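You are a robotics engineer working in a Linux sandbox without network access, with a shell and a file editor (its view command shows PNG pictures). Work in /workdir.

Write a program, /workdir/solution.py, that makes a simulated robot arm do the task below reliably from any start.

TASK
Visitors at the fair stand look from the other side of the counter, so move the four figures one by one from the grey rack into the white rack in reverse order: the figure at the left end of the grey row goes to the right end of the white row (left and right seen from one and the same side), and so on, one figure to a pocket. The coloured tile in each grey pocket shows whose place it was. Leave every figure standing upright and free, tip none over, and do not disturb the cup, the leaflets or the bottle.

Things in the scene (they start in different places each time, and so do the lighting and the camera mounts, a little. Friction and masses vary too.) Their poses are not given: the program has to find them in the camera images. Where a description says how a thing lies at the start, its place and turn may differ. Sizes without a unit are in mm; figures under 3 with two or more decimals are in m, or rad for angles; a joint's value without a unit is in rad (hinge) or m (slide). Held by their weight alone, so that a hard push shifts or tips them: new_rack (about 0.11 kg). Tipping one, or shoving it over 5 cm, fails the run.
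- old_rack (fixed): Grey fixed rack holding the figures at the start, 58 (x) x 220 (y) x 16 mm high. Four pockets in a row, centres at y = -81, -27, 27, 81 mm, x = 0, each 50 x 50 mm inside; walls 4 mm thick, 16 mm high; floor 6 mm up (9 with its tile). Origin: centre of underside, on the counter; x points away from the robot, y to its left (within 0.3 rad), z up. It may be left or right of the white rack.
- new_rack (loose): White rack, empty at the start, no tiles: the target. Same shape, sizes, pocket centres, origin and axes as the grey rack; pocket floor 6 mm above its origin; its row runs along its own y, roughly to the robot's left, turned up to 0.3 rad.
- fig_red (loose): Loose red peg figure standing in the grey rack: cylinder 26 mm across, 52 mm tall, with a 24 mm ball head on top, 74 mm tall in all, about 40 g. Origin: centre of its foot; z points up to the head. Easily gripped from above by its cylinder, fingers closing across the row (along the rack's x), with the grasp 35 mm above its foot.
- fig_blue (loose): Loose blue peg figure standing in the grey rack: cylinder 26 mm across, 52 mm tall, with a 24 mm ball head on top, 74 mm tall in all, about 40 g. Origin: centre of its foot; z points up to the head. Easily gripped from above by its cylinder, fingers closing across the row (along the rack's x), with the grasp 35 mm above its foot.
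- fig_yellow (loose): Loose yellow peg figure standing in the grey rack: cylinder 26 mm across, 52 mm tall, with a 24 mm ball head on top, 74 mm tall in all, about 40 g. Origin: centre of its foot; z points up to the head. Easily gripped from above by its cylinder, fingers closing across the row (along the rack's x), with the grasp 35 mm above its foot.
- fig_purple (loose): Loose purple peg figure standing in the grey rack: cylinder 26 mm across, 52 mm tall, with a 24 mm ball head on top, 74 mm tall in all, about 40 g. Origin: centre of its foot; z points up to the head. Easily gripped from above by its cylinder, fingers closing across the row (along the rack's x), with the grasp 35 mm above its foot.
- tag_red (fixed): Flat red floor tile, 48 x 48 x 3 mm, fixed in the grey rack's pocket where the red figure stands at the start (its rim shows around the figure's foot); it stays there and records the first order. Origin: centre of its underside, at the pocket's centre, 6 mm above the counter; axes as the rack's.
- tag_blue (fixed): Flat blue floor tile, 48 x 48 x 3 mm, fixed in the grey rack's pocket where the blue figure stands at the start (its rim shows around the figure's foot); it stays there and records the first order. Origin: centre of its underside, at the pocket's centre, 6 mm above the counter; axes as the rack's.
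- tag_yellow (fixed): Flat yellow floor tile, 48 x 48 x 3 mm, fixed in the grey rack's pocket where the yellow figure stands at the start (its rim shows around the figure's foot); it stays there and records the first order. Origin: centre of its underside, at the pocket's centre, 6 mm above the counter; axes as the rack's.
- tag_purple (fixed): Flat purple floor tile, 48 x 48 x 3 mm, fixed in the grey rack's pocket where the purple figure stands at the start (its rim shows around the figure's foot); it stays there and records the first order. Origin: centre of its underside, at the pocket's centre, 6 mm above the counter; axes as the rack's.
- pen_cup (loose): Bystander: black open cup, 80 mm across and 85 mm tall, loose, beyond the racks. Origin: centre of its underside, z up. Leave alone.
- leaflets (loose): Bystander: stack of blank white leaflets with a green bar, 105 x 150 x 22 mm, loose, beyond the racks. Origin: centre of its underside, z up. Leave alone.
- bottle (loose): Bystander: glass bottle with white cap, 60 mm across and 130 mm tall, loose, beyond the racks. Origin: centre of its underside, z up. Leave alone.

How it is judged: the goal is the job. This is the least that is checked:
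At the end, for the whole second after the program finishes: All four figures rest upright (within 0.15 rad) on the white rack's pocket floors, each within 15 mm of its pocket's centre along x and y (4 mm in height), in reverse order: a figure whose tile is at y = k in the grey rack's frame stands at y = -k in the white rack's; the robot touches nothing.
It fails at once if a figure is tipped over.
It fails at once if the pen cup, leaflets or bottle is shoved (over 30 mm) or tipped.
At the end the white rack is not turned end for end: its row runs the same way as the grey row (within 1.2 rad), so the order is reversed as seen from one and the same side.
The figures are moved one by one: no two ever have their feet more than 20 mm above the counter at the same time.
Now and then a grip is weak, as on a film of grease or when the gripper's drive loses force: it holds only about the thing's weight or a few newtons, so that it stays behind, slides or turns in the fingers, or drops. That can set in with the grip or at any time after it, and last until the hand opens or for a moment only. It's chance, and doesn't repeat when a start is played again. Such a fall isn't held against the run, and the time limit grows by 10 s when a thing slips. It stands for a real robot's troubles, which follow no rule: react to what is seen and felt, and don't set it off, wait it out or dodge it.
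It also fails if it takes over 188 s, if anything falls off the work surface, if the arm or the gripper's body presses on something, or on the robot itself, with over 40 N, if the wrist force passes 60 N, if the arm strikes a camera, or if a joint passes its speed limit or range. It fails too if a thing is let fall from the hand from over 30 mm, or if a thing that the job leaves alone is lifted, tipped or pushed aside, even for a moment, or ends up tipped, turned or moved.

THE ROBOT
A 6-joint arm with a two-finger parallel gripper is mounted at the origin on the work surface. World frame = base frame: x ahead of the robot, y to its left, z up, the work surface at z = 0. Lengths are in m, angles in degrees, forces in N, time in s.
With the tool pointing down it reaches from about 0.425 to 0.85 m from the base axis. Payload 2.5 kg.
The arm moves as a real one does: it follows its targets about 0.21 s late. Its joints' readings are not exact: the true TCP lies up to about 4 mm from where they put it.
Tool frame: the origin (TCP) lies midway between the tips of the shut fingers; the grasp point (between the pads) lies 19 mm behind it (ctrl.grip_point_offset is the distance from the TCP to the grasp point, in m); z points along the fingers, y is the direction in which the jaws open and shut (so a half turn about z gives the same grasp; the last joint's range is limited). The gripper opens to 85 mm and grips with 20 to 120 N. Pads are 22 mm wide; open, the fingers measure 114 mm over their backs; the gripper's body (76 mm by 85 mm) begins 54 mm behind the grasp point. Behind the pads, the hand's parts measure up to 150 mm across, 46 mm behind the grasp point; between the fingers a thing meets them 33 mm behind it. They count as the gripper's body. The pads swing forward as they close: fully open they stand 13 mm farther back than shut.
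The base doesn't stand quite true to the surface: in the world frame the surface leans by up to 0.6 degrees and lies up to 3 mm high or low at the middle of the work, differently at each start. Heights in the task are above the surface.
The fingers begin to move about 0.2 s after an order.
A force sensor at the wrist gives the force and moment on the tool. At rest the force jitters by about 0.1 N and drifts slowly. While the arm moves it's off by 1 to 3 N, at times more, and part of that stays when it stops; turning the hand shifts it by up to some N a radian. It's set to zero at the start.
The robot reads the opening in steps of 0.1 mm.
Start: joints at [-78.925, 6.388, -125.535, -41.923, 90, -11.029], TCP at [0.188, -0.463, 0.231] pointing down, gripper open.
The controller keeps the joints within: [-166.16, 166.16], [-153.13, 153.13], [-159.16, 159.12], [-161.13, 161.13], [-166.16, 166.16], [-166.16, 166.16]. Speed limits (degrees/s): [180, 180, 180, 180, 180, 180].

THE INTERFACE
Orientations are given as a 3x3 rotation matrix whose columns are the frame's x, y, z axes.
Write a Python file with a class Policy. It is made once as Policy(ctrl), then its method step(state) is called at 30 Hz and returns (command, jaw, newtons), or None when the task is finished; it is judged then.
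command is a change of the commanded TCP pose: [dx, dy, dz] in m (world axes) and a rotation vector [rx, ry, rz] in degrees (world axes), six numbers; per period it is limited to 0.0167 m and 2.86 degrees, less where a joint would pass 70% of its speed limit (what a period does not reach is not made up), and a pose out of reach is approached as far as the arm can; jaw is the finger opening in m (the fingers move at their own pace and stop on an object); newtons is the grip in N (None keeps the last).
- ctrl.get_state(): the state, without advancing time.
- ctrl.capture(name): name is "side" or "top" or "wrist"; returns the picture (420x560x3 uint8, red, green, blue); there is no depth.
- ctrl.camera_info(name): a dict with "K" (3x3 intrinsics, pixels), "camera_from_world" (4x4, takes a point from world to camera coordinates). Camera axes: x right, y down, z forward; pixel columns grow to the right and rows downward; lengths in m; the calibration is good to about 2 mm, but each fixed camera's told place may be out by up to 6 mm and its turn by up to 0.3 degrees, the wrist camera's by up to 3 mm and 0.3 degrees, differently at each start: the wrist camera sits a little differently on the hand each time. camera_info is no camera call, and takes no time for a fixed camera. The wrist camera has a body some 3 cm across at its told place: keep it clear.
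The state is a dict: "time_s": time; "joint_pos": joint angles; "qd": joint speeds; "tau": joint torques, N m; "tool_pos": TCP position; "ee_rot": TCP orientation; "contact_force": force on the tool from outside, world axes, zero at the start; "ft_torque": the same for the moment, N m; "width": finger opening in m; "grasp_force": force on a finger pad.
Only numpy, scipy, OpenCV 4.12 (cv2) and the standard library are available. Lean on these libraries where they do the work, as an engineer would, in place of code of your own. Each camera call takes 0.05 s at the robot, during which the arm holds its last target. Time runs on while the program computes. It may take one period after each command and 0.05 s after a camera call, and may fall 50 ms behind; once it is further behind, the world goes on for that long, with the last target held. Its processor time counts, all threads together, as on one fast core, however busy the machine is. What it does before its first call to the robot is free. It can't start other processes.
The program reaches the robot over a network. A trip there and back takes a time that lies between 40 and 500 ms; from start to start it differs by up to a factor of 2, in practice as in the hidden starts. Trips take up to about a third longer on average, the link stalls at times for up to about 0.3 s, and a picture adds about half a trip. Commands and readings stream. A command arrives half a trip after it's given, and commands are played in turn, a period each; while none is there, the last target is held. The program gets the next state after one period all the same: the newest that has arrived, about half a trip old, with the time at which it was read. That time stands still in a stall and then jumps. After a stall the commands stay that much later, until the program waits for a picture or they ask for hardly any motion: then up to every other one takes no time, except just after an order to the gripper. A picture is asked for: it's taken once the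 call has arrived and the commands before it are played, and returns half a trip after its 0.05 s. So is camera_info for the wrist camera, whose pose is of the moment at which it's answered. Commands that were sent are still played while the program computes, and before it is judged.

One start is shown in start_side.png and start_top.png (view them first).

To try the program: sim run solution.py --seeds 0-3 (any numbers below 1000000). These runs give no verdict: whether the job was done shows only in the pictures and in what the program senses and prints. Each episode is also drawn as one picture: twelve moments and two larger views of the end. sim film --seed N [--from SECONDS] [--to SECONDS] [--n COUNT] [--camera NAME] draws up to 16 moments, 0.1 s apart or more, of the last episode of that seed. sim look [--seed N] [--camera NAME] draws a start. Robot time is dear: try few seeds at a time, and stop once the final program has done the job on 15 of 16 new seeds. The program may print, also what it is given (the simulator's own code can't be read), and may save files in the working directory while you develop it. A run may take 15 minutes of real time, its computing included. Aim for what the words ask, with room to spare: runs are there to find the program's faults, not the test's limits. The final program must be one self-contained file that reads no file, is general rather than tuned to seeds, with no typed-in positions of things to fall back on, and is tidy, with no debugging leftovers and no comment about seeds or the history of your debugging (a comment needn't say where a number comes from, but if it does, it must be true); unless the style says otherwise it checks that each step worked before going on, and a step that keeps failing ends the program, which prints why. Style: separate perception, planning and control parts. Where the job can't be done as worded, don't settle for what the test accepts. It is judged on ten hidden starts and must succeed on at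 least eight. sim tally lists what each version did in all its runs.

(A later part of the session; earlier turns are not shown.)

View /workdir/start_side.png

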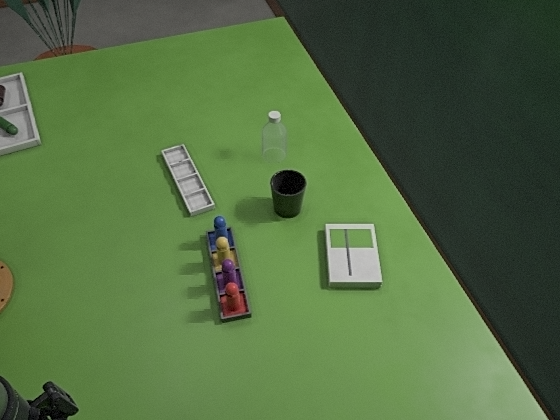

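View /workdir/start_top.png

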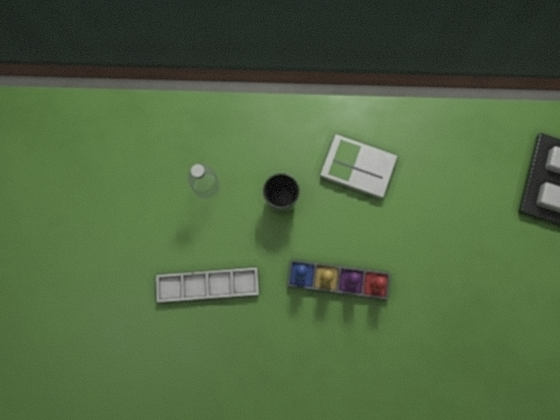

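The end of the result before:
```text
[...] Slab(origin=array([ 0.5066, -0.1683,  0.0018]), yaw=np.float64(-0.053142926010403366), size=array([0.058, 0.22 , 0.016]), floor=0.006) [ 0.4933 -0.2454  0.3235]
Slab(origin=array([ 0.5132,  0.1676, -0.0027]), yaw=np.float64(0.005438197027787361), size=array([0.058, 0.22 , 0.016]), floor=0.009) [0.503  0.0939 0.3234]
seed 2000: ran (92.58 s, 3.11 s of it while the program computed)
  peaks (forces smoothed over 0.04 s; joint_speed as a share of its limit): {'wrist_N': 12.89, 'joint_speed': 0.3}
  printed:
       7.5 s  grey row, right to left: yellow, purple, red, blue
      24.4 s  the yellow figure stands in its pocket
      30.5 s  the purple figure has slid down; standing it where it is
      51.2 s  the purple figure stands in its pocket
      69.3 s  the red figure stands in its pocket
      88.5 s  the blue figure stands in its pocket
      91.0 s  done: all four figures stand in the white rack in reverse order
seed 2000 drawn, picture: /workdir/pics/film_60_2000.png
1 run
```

```bash
cd /workdir && sim film --seed 2000 --from 28 --to 31 --n 8 --camera wrist; sim run solution.py --seeds 3000-3007
```

```text
picture: /workdir/pics/part_5_2000.png
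seed 3000: ran (91.5 s, 2.8 s of it while the program computed)
  peaks (forces smoothed over 0.04 s; joint_speed as a share of its limit): {'wrist_N': 17.42, 'joint_speed': 0.41}
  printed:
       6.7 s  grey row, right to left: blue, red, yellow, purple
      13.4 s  the blue figure is slipping; setting it down
      25.2 s  cannot make out the blue figure in the hand; going by feel
      34.9 s  the blue figure stands in its pocket
      51.0 s  the red figure stands in its pocket
      68.6 s  the yellow figure stands in its pocket
      87.5 s  the purple figure stands in its pocket
      89.9 s  done: all four figures stand in the white rack in reverse order
seed 3001: ran (87.91 s, 3.12 s of it while the program computed)
  peaks (forces smoothed over 0.04 s; joint_speed as a share of its limit): {'wrist_N': 10.79, 'joint_speed': 0.27}
  printed:
       8.3 s  grey row, right to left: red, blue, yellow, purple
      25.4 s  the red figure stands in its pocket
      43.5 s  the blue figure stands in its pocket
      63.1 s  the yellow figure stands in its pocket
      83.7 s  the purple figure stands in its pocket
      86.3 s  done: all four figures stand in the white rack in reverse order
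seed 3002: ran (96.82 s, 3.02 s of it while the program computed)
  peaks (forces smoothed over 0.04 s; joint_speed as a share of its limit): {'wrist_N': 15.23, 'joint_speed': 0.25}
  printed:
       8.6 s  grey row, right to left: red, blue, yellow, purple
      27.4 s  the red figure stands in its pocket
      48.0 s  the blue figure stands in its pocket
      69.6 s  the yellow figure stands in its pocket
      92.4 s  the purple figure stands in its pocket
      95.2 s  done: all four figures stand in the white rack in reverse order
seed 3003: ran (82.74 s, 3.05 s of it while the program computed)
  peaks (forces smoothed over 0.04 s; joint_speed as a share of its limit): {'wrist_N': 13.87, 'joint_speed': 0.25}
  printed:
       8.8 s  grey row, right to left: red, yellow, purple, blue
      27.1 s  the red figure stands in its pocket
      45.5 s  the yellow figure stands in its pocket
      63.0 s  the purple figure stands in its pocket
      78.5 s  the blue figure stands in its pocket
      81.1 s  done: all four figures stand in the white rack in reverse order
seed 3004: ran (113.92 s, 3.61 s of it while the program computed)
  peaks (forces smoothed over 0.04 s; joint_speed as a share of its limit): {'wrist_N': 16.19, 'joint_speed': 0.29}
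  printed:
       9.8 s  grey row, right to left: red, blue, yellow, purple
      30.1 s  the red figure stands in its pocket
      37.7 s  the blue figure has slid down; standing it where it is
      60.4 s  the blue figure stands in its pocket
      67.7 s  the yellow figure is slipping; setting it down
      90.7 s  the yellow figure stands in its pocket
     109.5 s  the purple figure stands in its pocket
     112.3 s  done: all four figures stand in the white rack in reverse order
seed 3005: ran (88.82 s, 2.69 s of it while the program computed)
  peaks (forces smoothed over 0.04 s; joint_speed as a share of its limit): {'wrist_N': 18.91, 'joint_speed': 0.34}
  printed:
       7.7 s  grey row, right to left: yellow, red, purple, blue
      14.2 s  cannot make out the yellow figure in the hand; going by feel
      24.8 s  the yellow figure stands in its pocket
      43.6 s  the red figure stands in its pocket
      63.6 s  the purple figure stands in its pocket
      84.6 s  the blue figure stands in its pocket
      87.2 s  done: all four figures stand in the white rack in reverse order
seed 3006: ran (95.22 s, 2.97 s of it while the program computed)
  peaks (forces smoothed over 0.04 s; joint_speed as a share of its limit): {'wrist_N': 13.02, 'joint_speed': 0.28}
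  printed:
       8.0 s  grey row, right to left: blue, red, purple, yellow
      26.4 s  the blue figure stands in its pocket
      46.7 s  the red figure stands in its pocket
      68.2 s  the purple figure stands in its pocket
      90.9 s  the yellow figure stands in its pocket
      93.6 s  done: all four figures stand in the white rack in reverse order
seed 3007: ran (85.49 s, 3.03 s of it while the program computed)
  peaks (forces smoothed over 0.04 s; joint_speed as a share of its limit): {'wrist_N': 10.64, 'joint_speed': 0.31}
  printed:
       8.0 s  grey row, right to left: blue, red, purple, yellow
      25.5 s  the blue figure stands in its pocket
      43.0 s  the red figure stands in its pocket
      61.7 s  the purple figure stands in its pocket
      81.2 s  the yellow figure stands in its pocket
      83.8 s  done: all four figures stand in the white rack in reverse order
seed 3000 drawn, picture: /workdir/pics/film_68_3000.png
seed 3001 drawn, picture: /workdir/pics/film_68_3001.png
seed 3002 drawn, picture: /workdir/pics/film_68_3002.png
seed 3003 drawn, picture: /workdir/pics/film_68_3003.png
seed 3004 drawn, picture: /workdir/pics/film_68_3004.png
seed 3005 drawn, picture: /workdir/pics/film_68_3005.png
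seed 3006 drawn, picture: /workdir/pics/film_68_3006.png
seed 3007 drawn, picture: /workdir/pics/film_68_3007.png
8 run
```

View /workdir/pics/part_5_2000.png

```bash
cd /workdir && sim run solution.py --seeds 3008-3015; python3 - <<'EOF'
import cv2,glob,numpy as np
for k,rng in enumerate((range(3000,3008),range(3008,3016))):
    t=[]
    for s in rng:
        im=cv2.imread(sorted(glob.glob(f'pics/film_*_{s}.png'))[-1])[675:]
        im=cv2.resize(im,None,fx=.7,fy=.7,interpolation=cv2.INTER_AREA); cv2.putText(im,str(s),(5,40),0,.8,(255,255,255),2); t.append(im)
    cv2.imwrite(f'dev/ends{k}.png',np.vstack([np.hstack(t[i:i+2]) for i in range(0,8,2)]))
EOF
```

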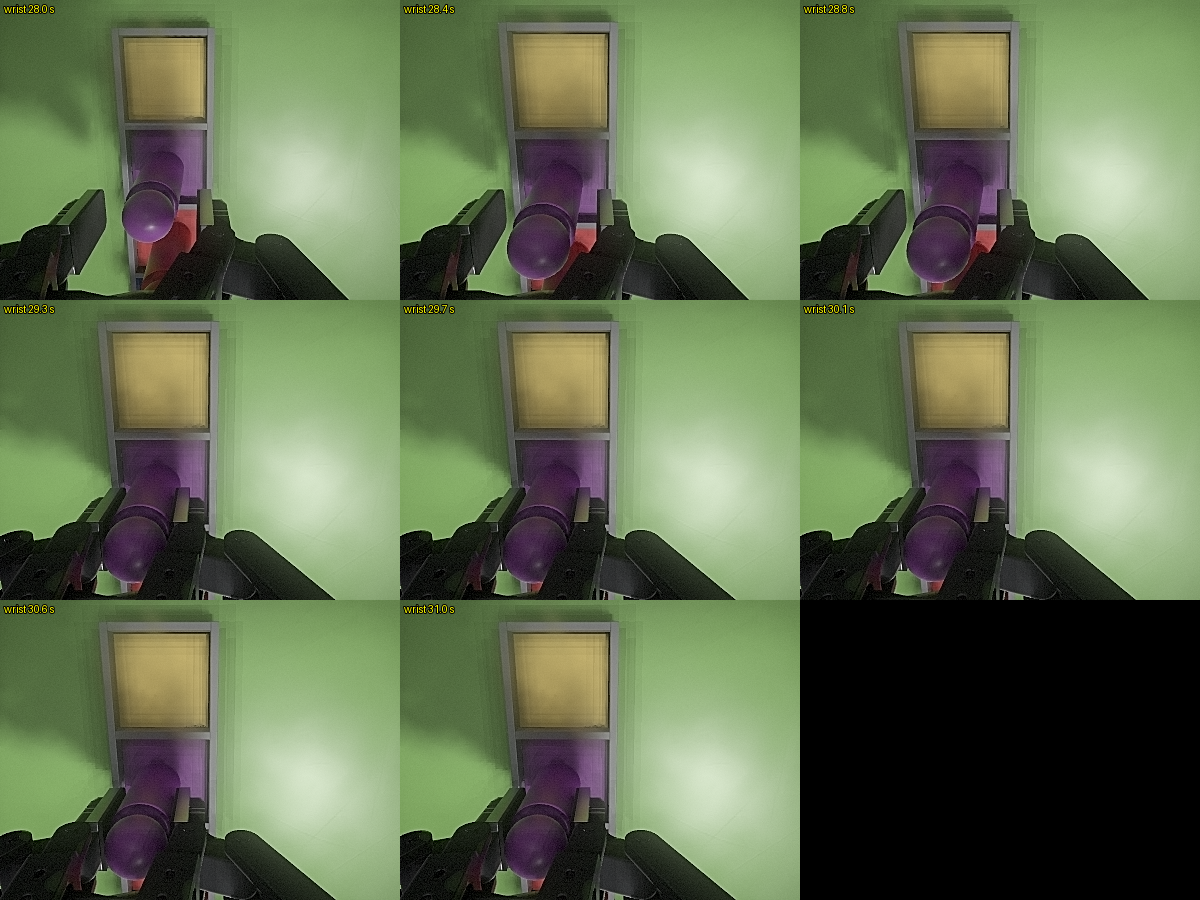

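```text
seed 3008: ran (88.01 s, 2.73 s of it while the program computed)
  peaks (forces smoothed over 0.04 s; joint_speed as a share of its limit): {'wrist_N': 14.73, 'joint_speed': 0.51}
  printed:
       9.5 s  grey row, right to left: yellow, red, blue, purple
      28.7 s  the yellow figure stands in its pocket
      48.1 s  the red figure stands in its pocket
      66.6 s  the blue figure stands in its pocket
      83.8 s  the purple figure stands in its pocket
      86.4 s  done: all four figures stand in the white rack in reverse order
seed 3009: ran (94.53 s, 3.13 s of it while the program computed)
  peaks (forces smoothed over 0.04 s; joint_speed as a share of its limit): {'wrist_N': 14.92, 'joint_speed': 0.27}
  printed:
      10.1 s  grey row, right to left: purple, yellow, blue, red
      30.7 s  the purple figure stands in its pocket
      51.8 s  the yellow figure stands in its pocket
      71.6 s  the blue figure stands in its pocket
      90.2 s  the red figure stands in its pocket
      92.9 s  done: all four figures stand in the white rack in reverse order
seed 3010: ran (81.83 s, 2.98 s of it while the program computed)
  peaks (forces smoothed over 0.04 s; joint_speed as a share of its limit): {'wrist_N': 11.77, 'joint_speed': 0.34}
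  printed:
       7.3 s  grey row, right to left: yellow, purple, blue, red
      23.8 s  the yellow figure stands in its pocket
      40.6 s  the purple figure stands in its pocket
      59.1 s  the blue figure stands in its pocket
      77.8 s  the red figure stands in its pocket
      80.2 s  done: all four figures stand in the white rack in reverse order
seed 3011: ran (83.73 s, 3.11 s of it while the program computed)
  peaks (forces smoothed over 0.04 s; joint_speed as a share of its limit): {'wrist_N': 13.79, 'joint_speed': 0.21}
  printed:
       8.3 s  grey row, right to left: red, yellow, purple, blue
      27.1 s  the red figure stands in its pocket
      45.6 s  the yellow figure stands in its pocket
      63.1 s  the purple figure stands in its pocket
      79.6 s  the blue figure stands in its pocket
      82.1 s  done: all four figures stand in the white rack in reverse order
seed 3012: ran (80.51 s, 3.13 s of it while the program computed)
  peaks (forces smoothed over 0.04 s; joint_speed as a share of its limit): {'wrist_N': 16.12, 'joint_speed': 0.32}
  printed:
       7.1 s  grey row, right to left: purple, blue, yellow, red
      23.0 s  the purple figure stands in its pocket
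      39.9 s  the blue figure stands in its pocket
      58.1 s  the yellow figure stands in its pocket
      76.6 s  the red figure stands in its pocket
      79.0 s  done: all four figures stand in the white rack in reverse order
seed 3013: ran (81.44 s, 2.96 s of it while the program computed)
  peaks (forces smoothed over 0.04 s; joint_speed as a share of its limit): {'wrist_N': 11.53, 'joint_speed': 0.3}
  printed:
       7.3 s  grey row, right to left: red, yellow, blue, purple
      23.5 s  the red figure stands in its pocket
      40.6 s  the yellow figure stands in its pocket
      58.5 s  the blue figure stands in its pocket
      77.4 s  the purple figure stands in its pocket
      79.9 s  done: all four figures stand in the white rack in reverse order
seed 3014: ran (85.29 s, 2.86 s of it while the program computed)
  peaks (forces smoothed over 0.04 s; joint_speed as a share of its limit): {'wrist_N': 13.51, 'joint_speed': 0.24}
  printed:
       7.4 s  grey row, right to left: purple, red, yellow, blue
      24.0 s  the purple figure stands in its pocket
      42.1 s  the red figure stands in its pocket
      61.4 s  the yellow figure stands in its pocket
      81.4 s  the blue figure stands in its pocket
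      83.7 s  done: all four figures stand in the white rack in reverse order
seed 3015: ran (86.23 s, 2.92 s of it while the program computed)
  peaks (forces smoothed over 0.04 s; joint_speed as a share of its limit): {'wrist_N': 10.79, 'joint_speed': 0.27}
  printed:
       7.7 s  grey row, right to left: blue, red, yellow, purple
      24.9 s  the blue figure stands in its pocket
      42.5 s  the red figure stands in its pocket
      61.3 s  the yellow figure stands in its pocket
      81.8 s  the purple figure stands in its pocket
      84.6 s  done: all four figures stand in the white rack in reverse order
seed 3008 drawn, picture: /workdir/pics/film_76_3008.png
seed 3009 drawn, picture: /workdir/pics/film_76_3009.png
seed 3010 drawn, picture: /workdir/pics/film_76_3010.png
seed 3011 drawn, picture: /workdir/pics/film_76_3011.png
seed 3012 drawn, picture: /workdir/pics/film_76_3012.png
seed 3013 drawn, picture: /workdir/pics/film_76_3013.png
seed 3014 drawn, picture: /workdir/pics/film_76_3014.png
seed 3015 drawn, picture: /workdir/pics/film_76_3015.png
8 run
```

View /workdir/dev/ends0.png

View /workdir/dev/ends1.png

```bash
cd /workdir && sim tally | tail -22; cmp solution.py dev/v20.py && echo unchanged; grep -n -i "seed\|debug\|open(\"\|pickle" solution.py
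```

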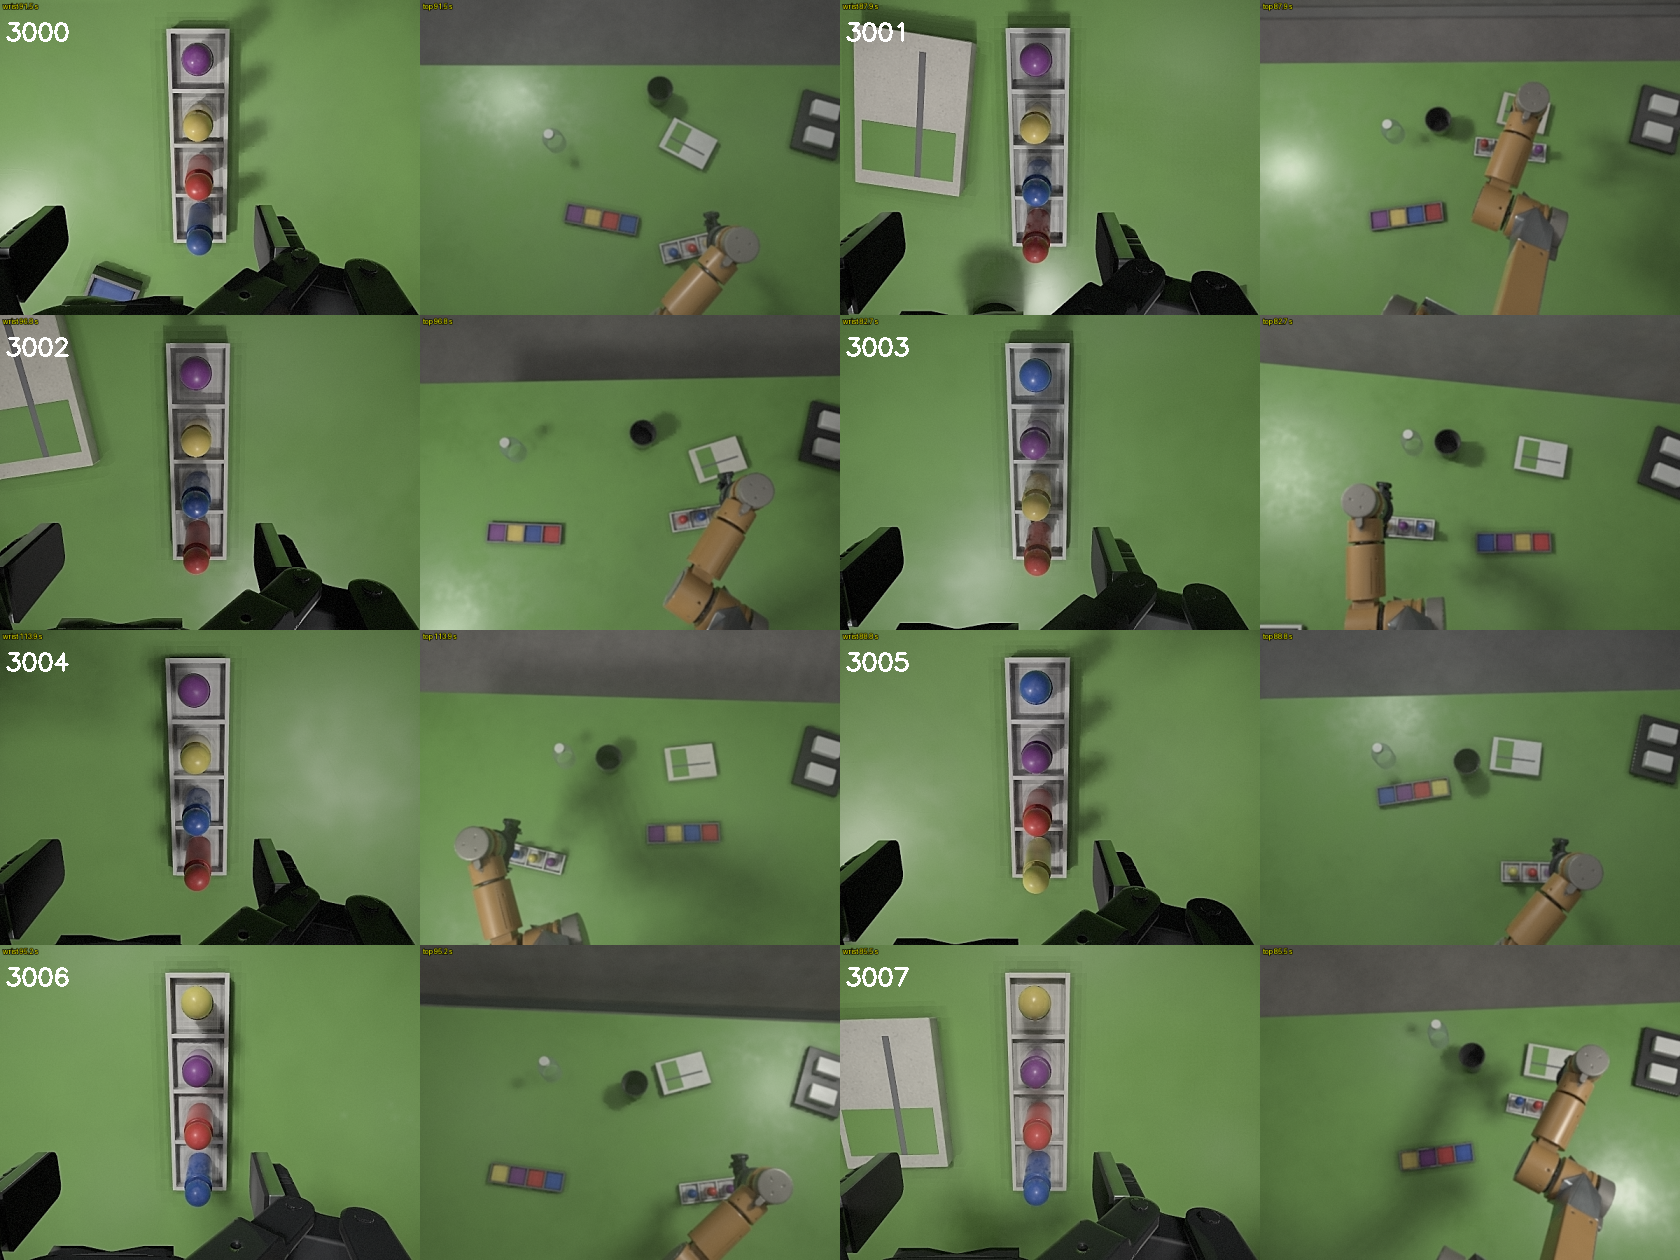

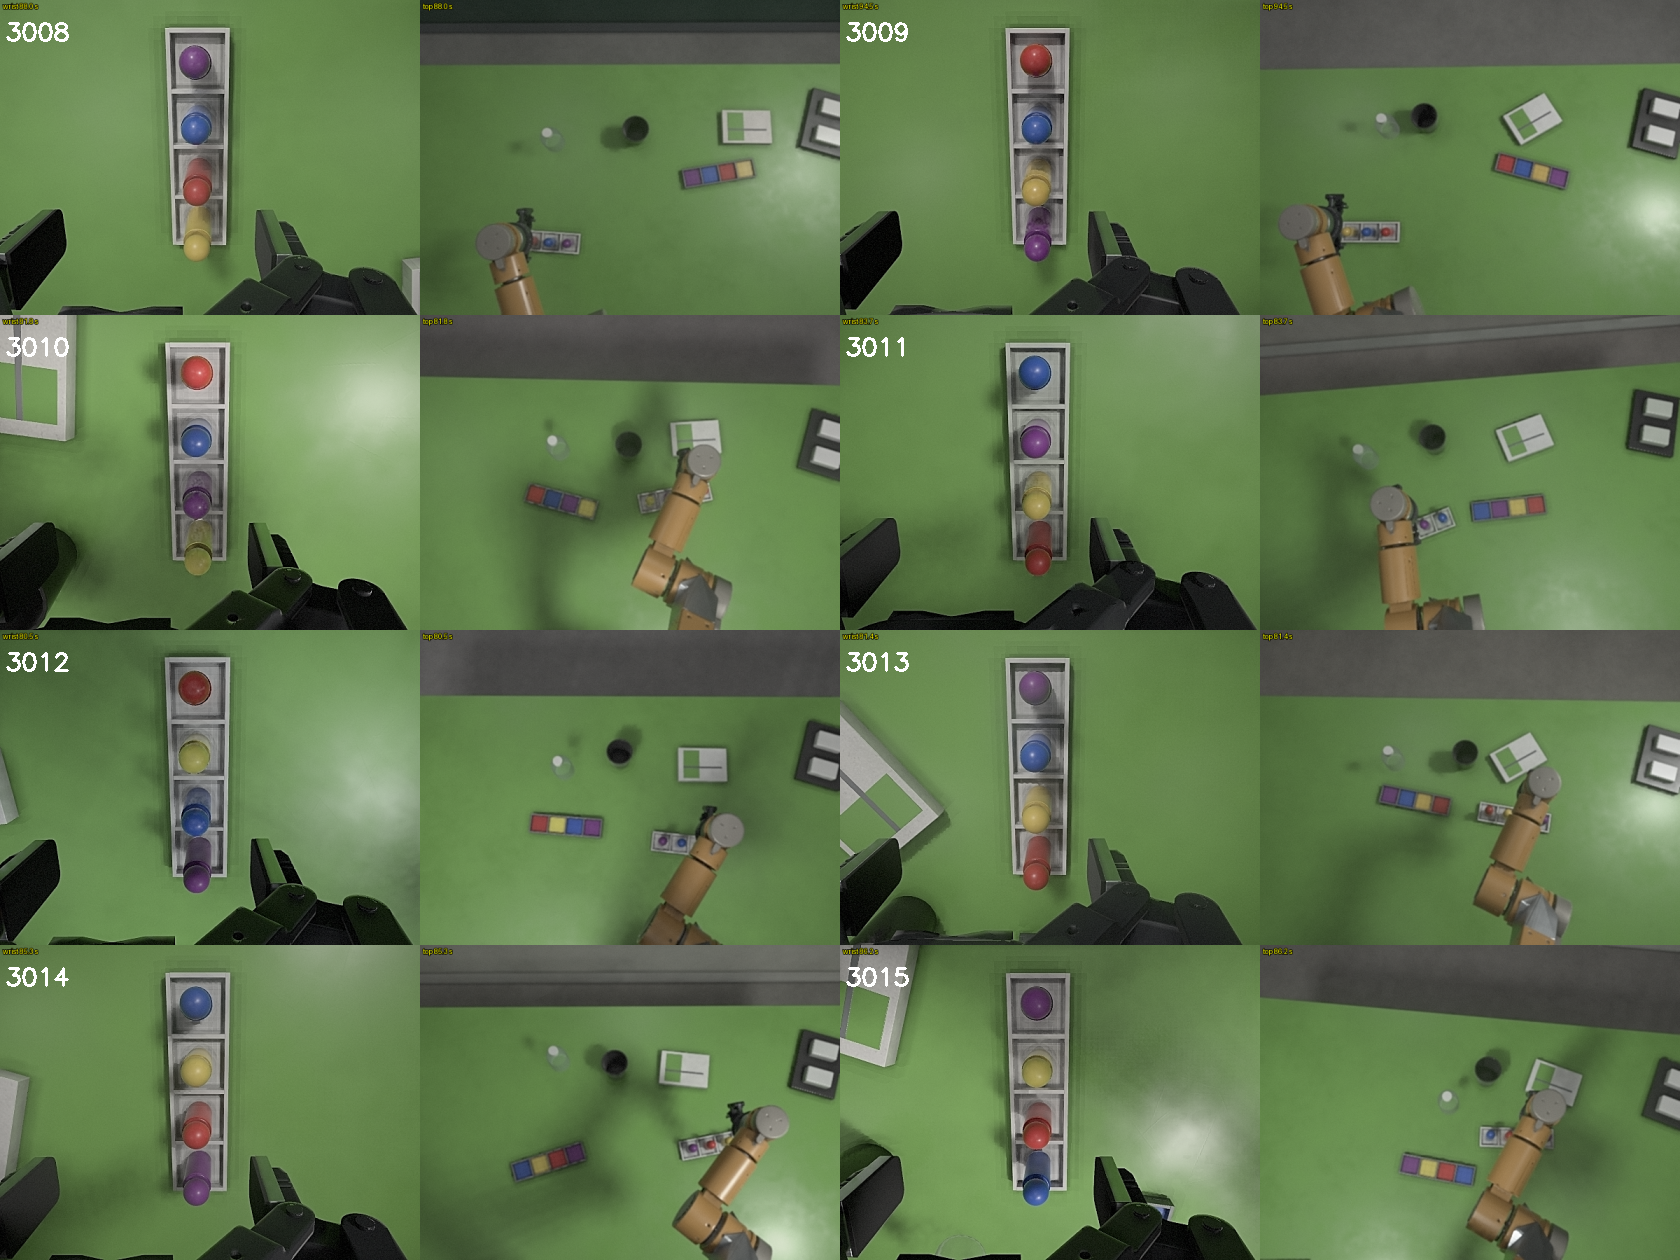

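```text
versions 1-12: 17 runs
version 13, dev/f.py: 2 runs, on seeds 11,59; peak wrist force 63 N, highest fall 9 mm, largest shift of a thing to be left alone 0 mm
version 14, dev/p3.py: 8 runs, on seeds 49,53,56,59,71,107,111,127; peak wrist force 0 N, highest fall 0 mm, largest shift of a thing to be left alone 0 mm
version 15, dev/logged.py: 2 runs, on seeds 59,71; peak wrist force 21 N, highest fall 23 mm, largest shift of a thing to be left alone 0 mm
version 16, dev/f.py: 1 runs, on seeds 30; peak wrist force 6 N, highest fall 35 mm, largest shift of a thing to be left alone 0 mm
version 17, dev/f.py: 1 runs, on seeds 30; peak wrist force 12 N, highest fall 29 mm, largest shift of a thing to be left alone 0 mm
version 18, solution.py: 16 runs, on seeds 1000-1015; peak wrist force 24 N, highest fall 0 mm, largest shift of a thing to be left alone 0 mm
version 19, dev/logged.py: 1 runs, on seeds 1011; peak wrist force 12 N, highest fall 0 mm, largest shift of a thing to be left alone 0 mm
version 20, dev/f.py: 1 runs, on seeds 1011; peak wrist force 19 N, highest fall 0 mm, largest shift of a thing to be left alone 0 mm
version 21, dev/f.py: 1 runs, on seeds 1011; peak wrist force 11 N, highest fall 0 mm, largest shift of a thing to be left alone 0 mm
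version 22, solution.py: 8 runs, on seeds 2000-2007; peak wrist force 20 N, highest fall 3 mm, largest shift of a thing to be left alone 0 mm
version 23, dev/logged.py: 1 runs, on seeds 2000; peak wrist force 14 N, highest fall 3 mm, largest shift of a thing to be left alone 0 mm
version 24, solution.py as it stands: 17 runs, on seeds 2000,3000-3015; peak wrist force 19 N, highest fall 0 mm, largest shift of a thing to be left alone 0 mm
unchanged
422:    best = differential_evolution(cost, bounds, popsize=population, maxiter=90, tol=0.003, seed=0,
```

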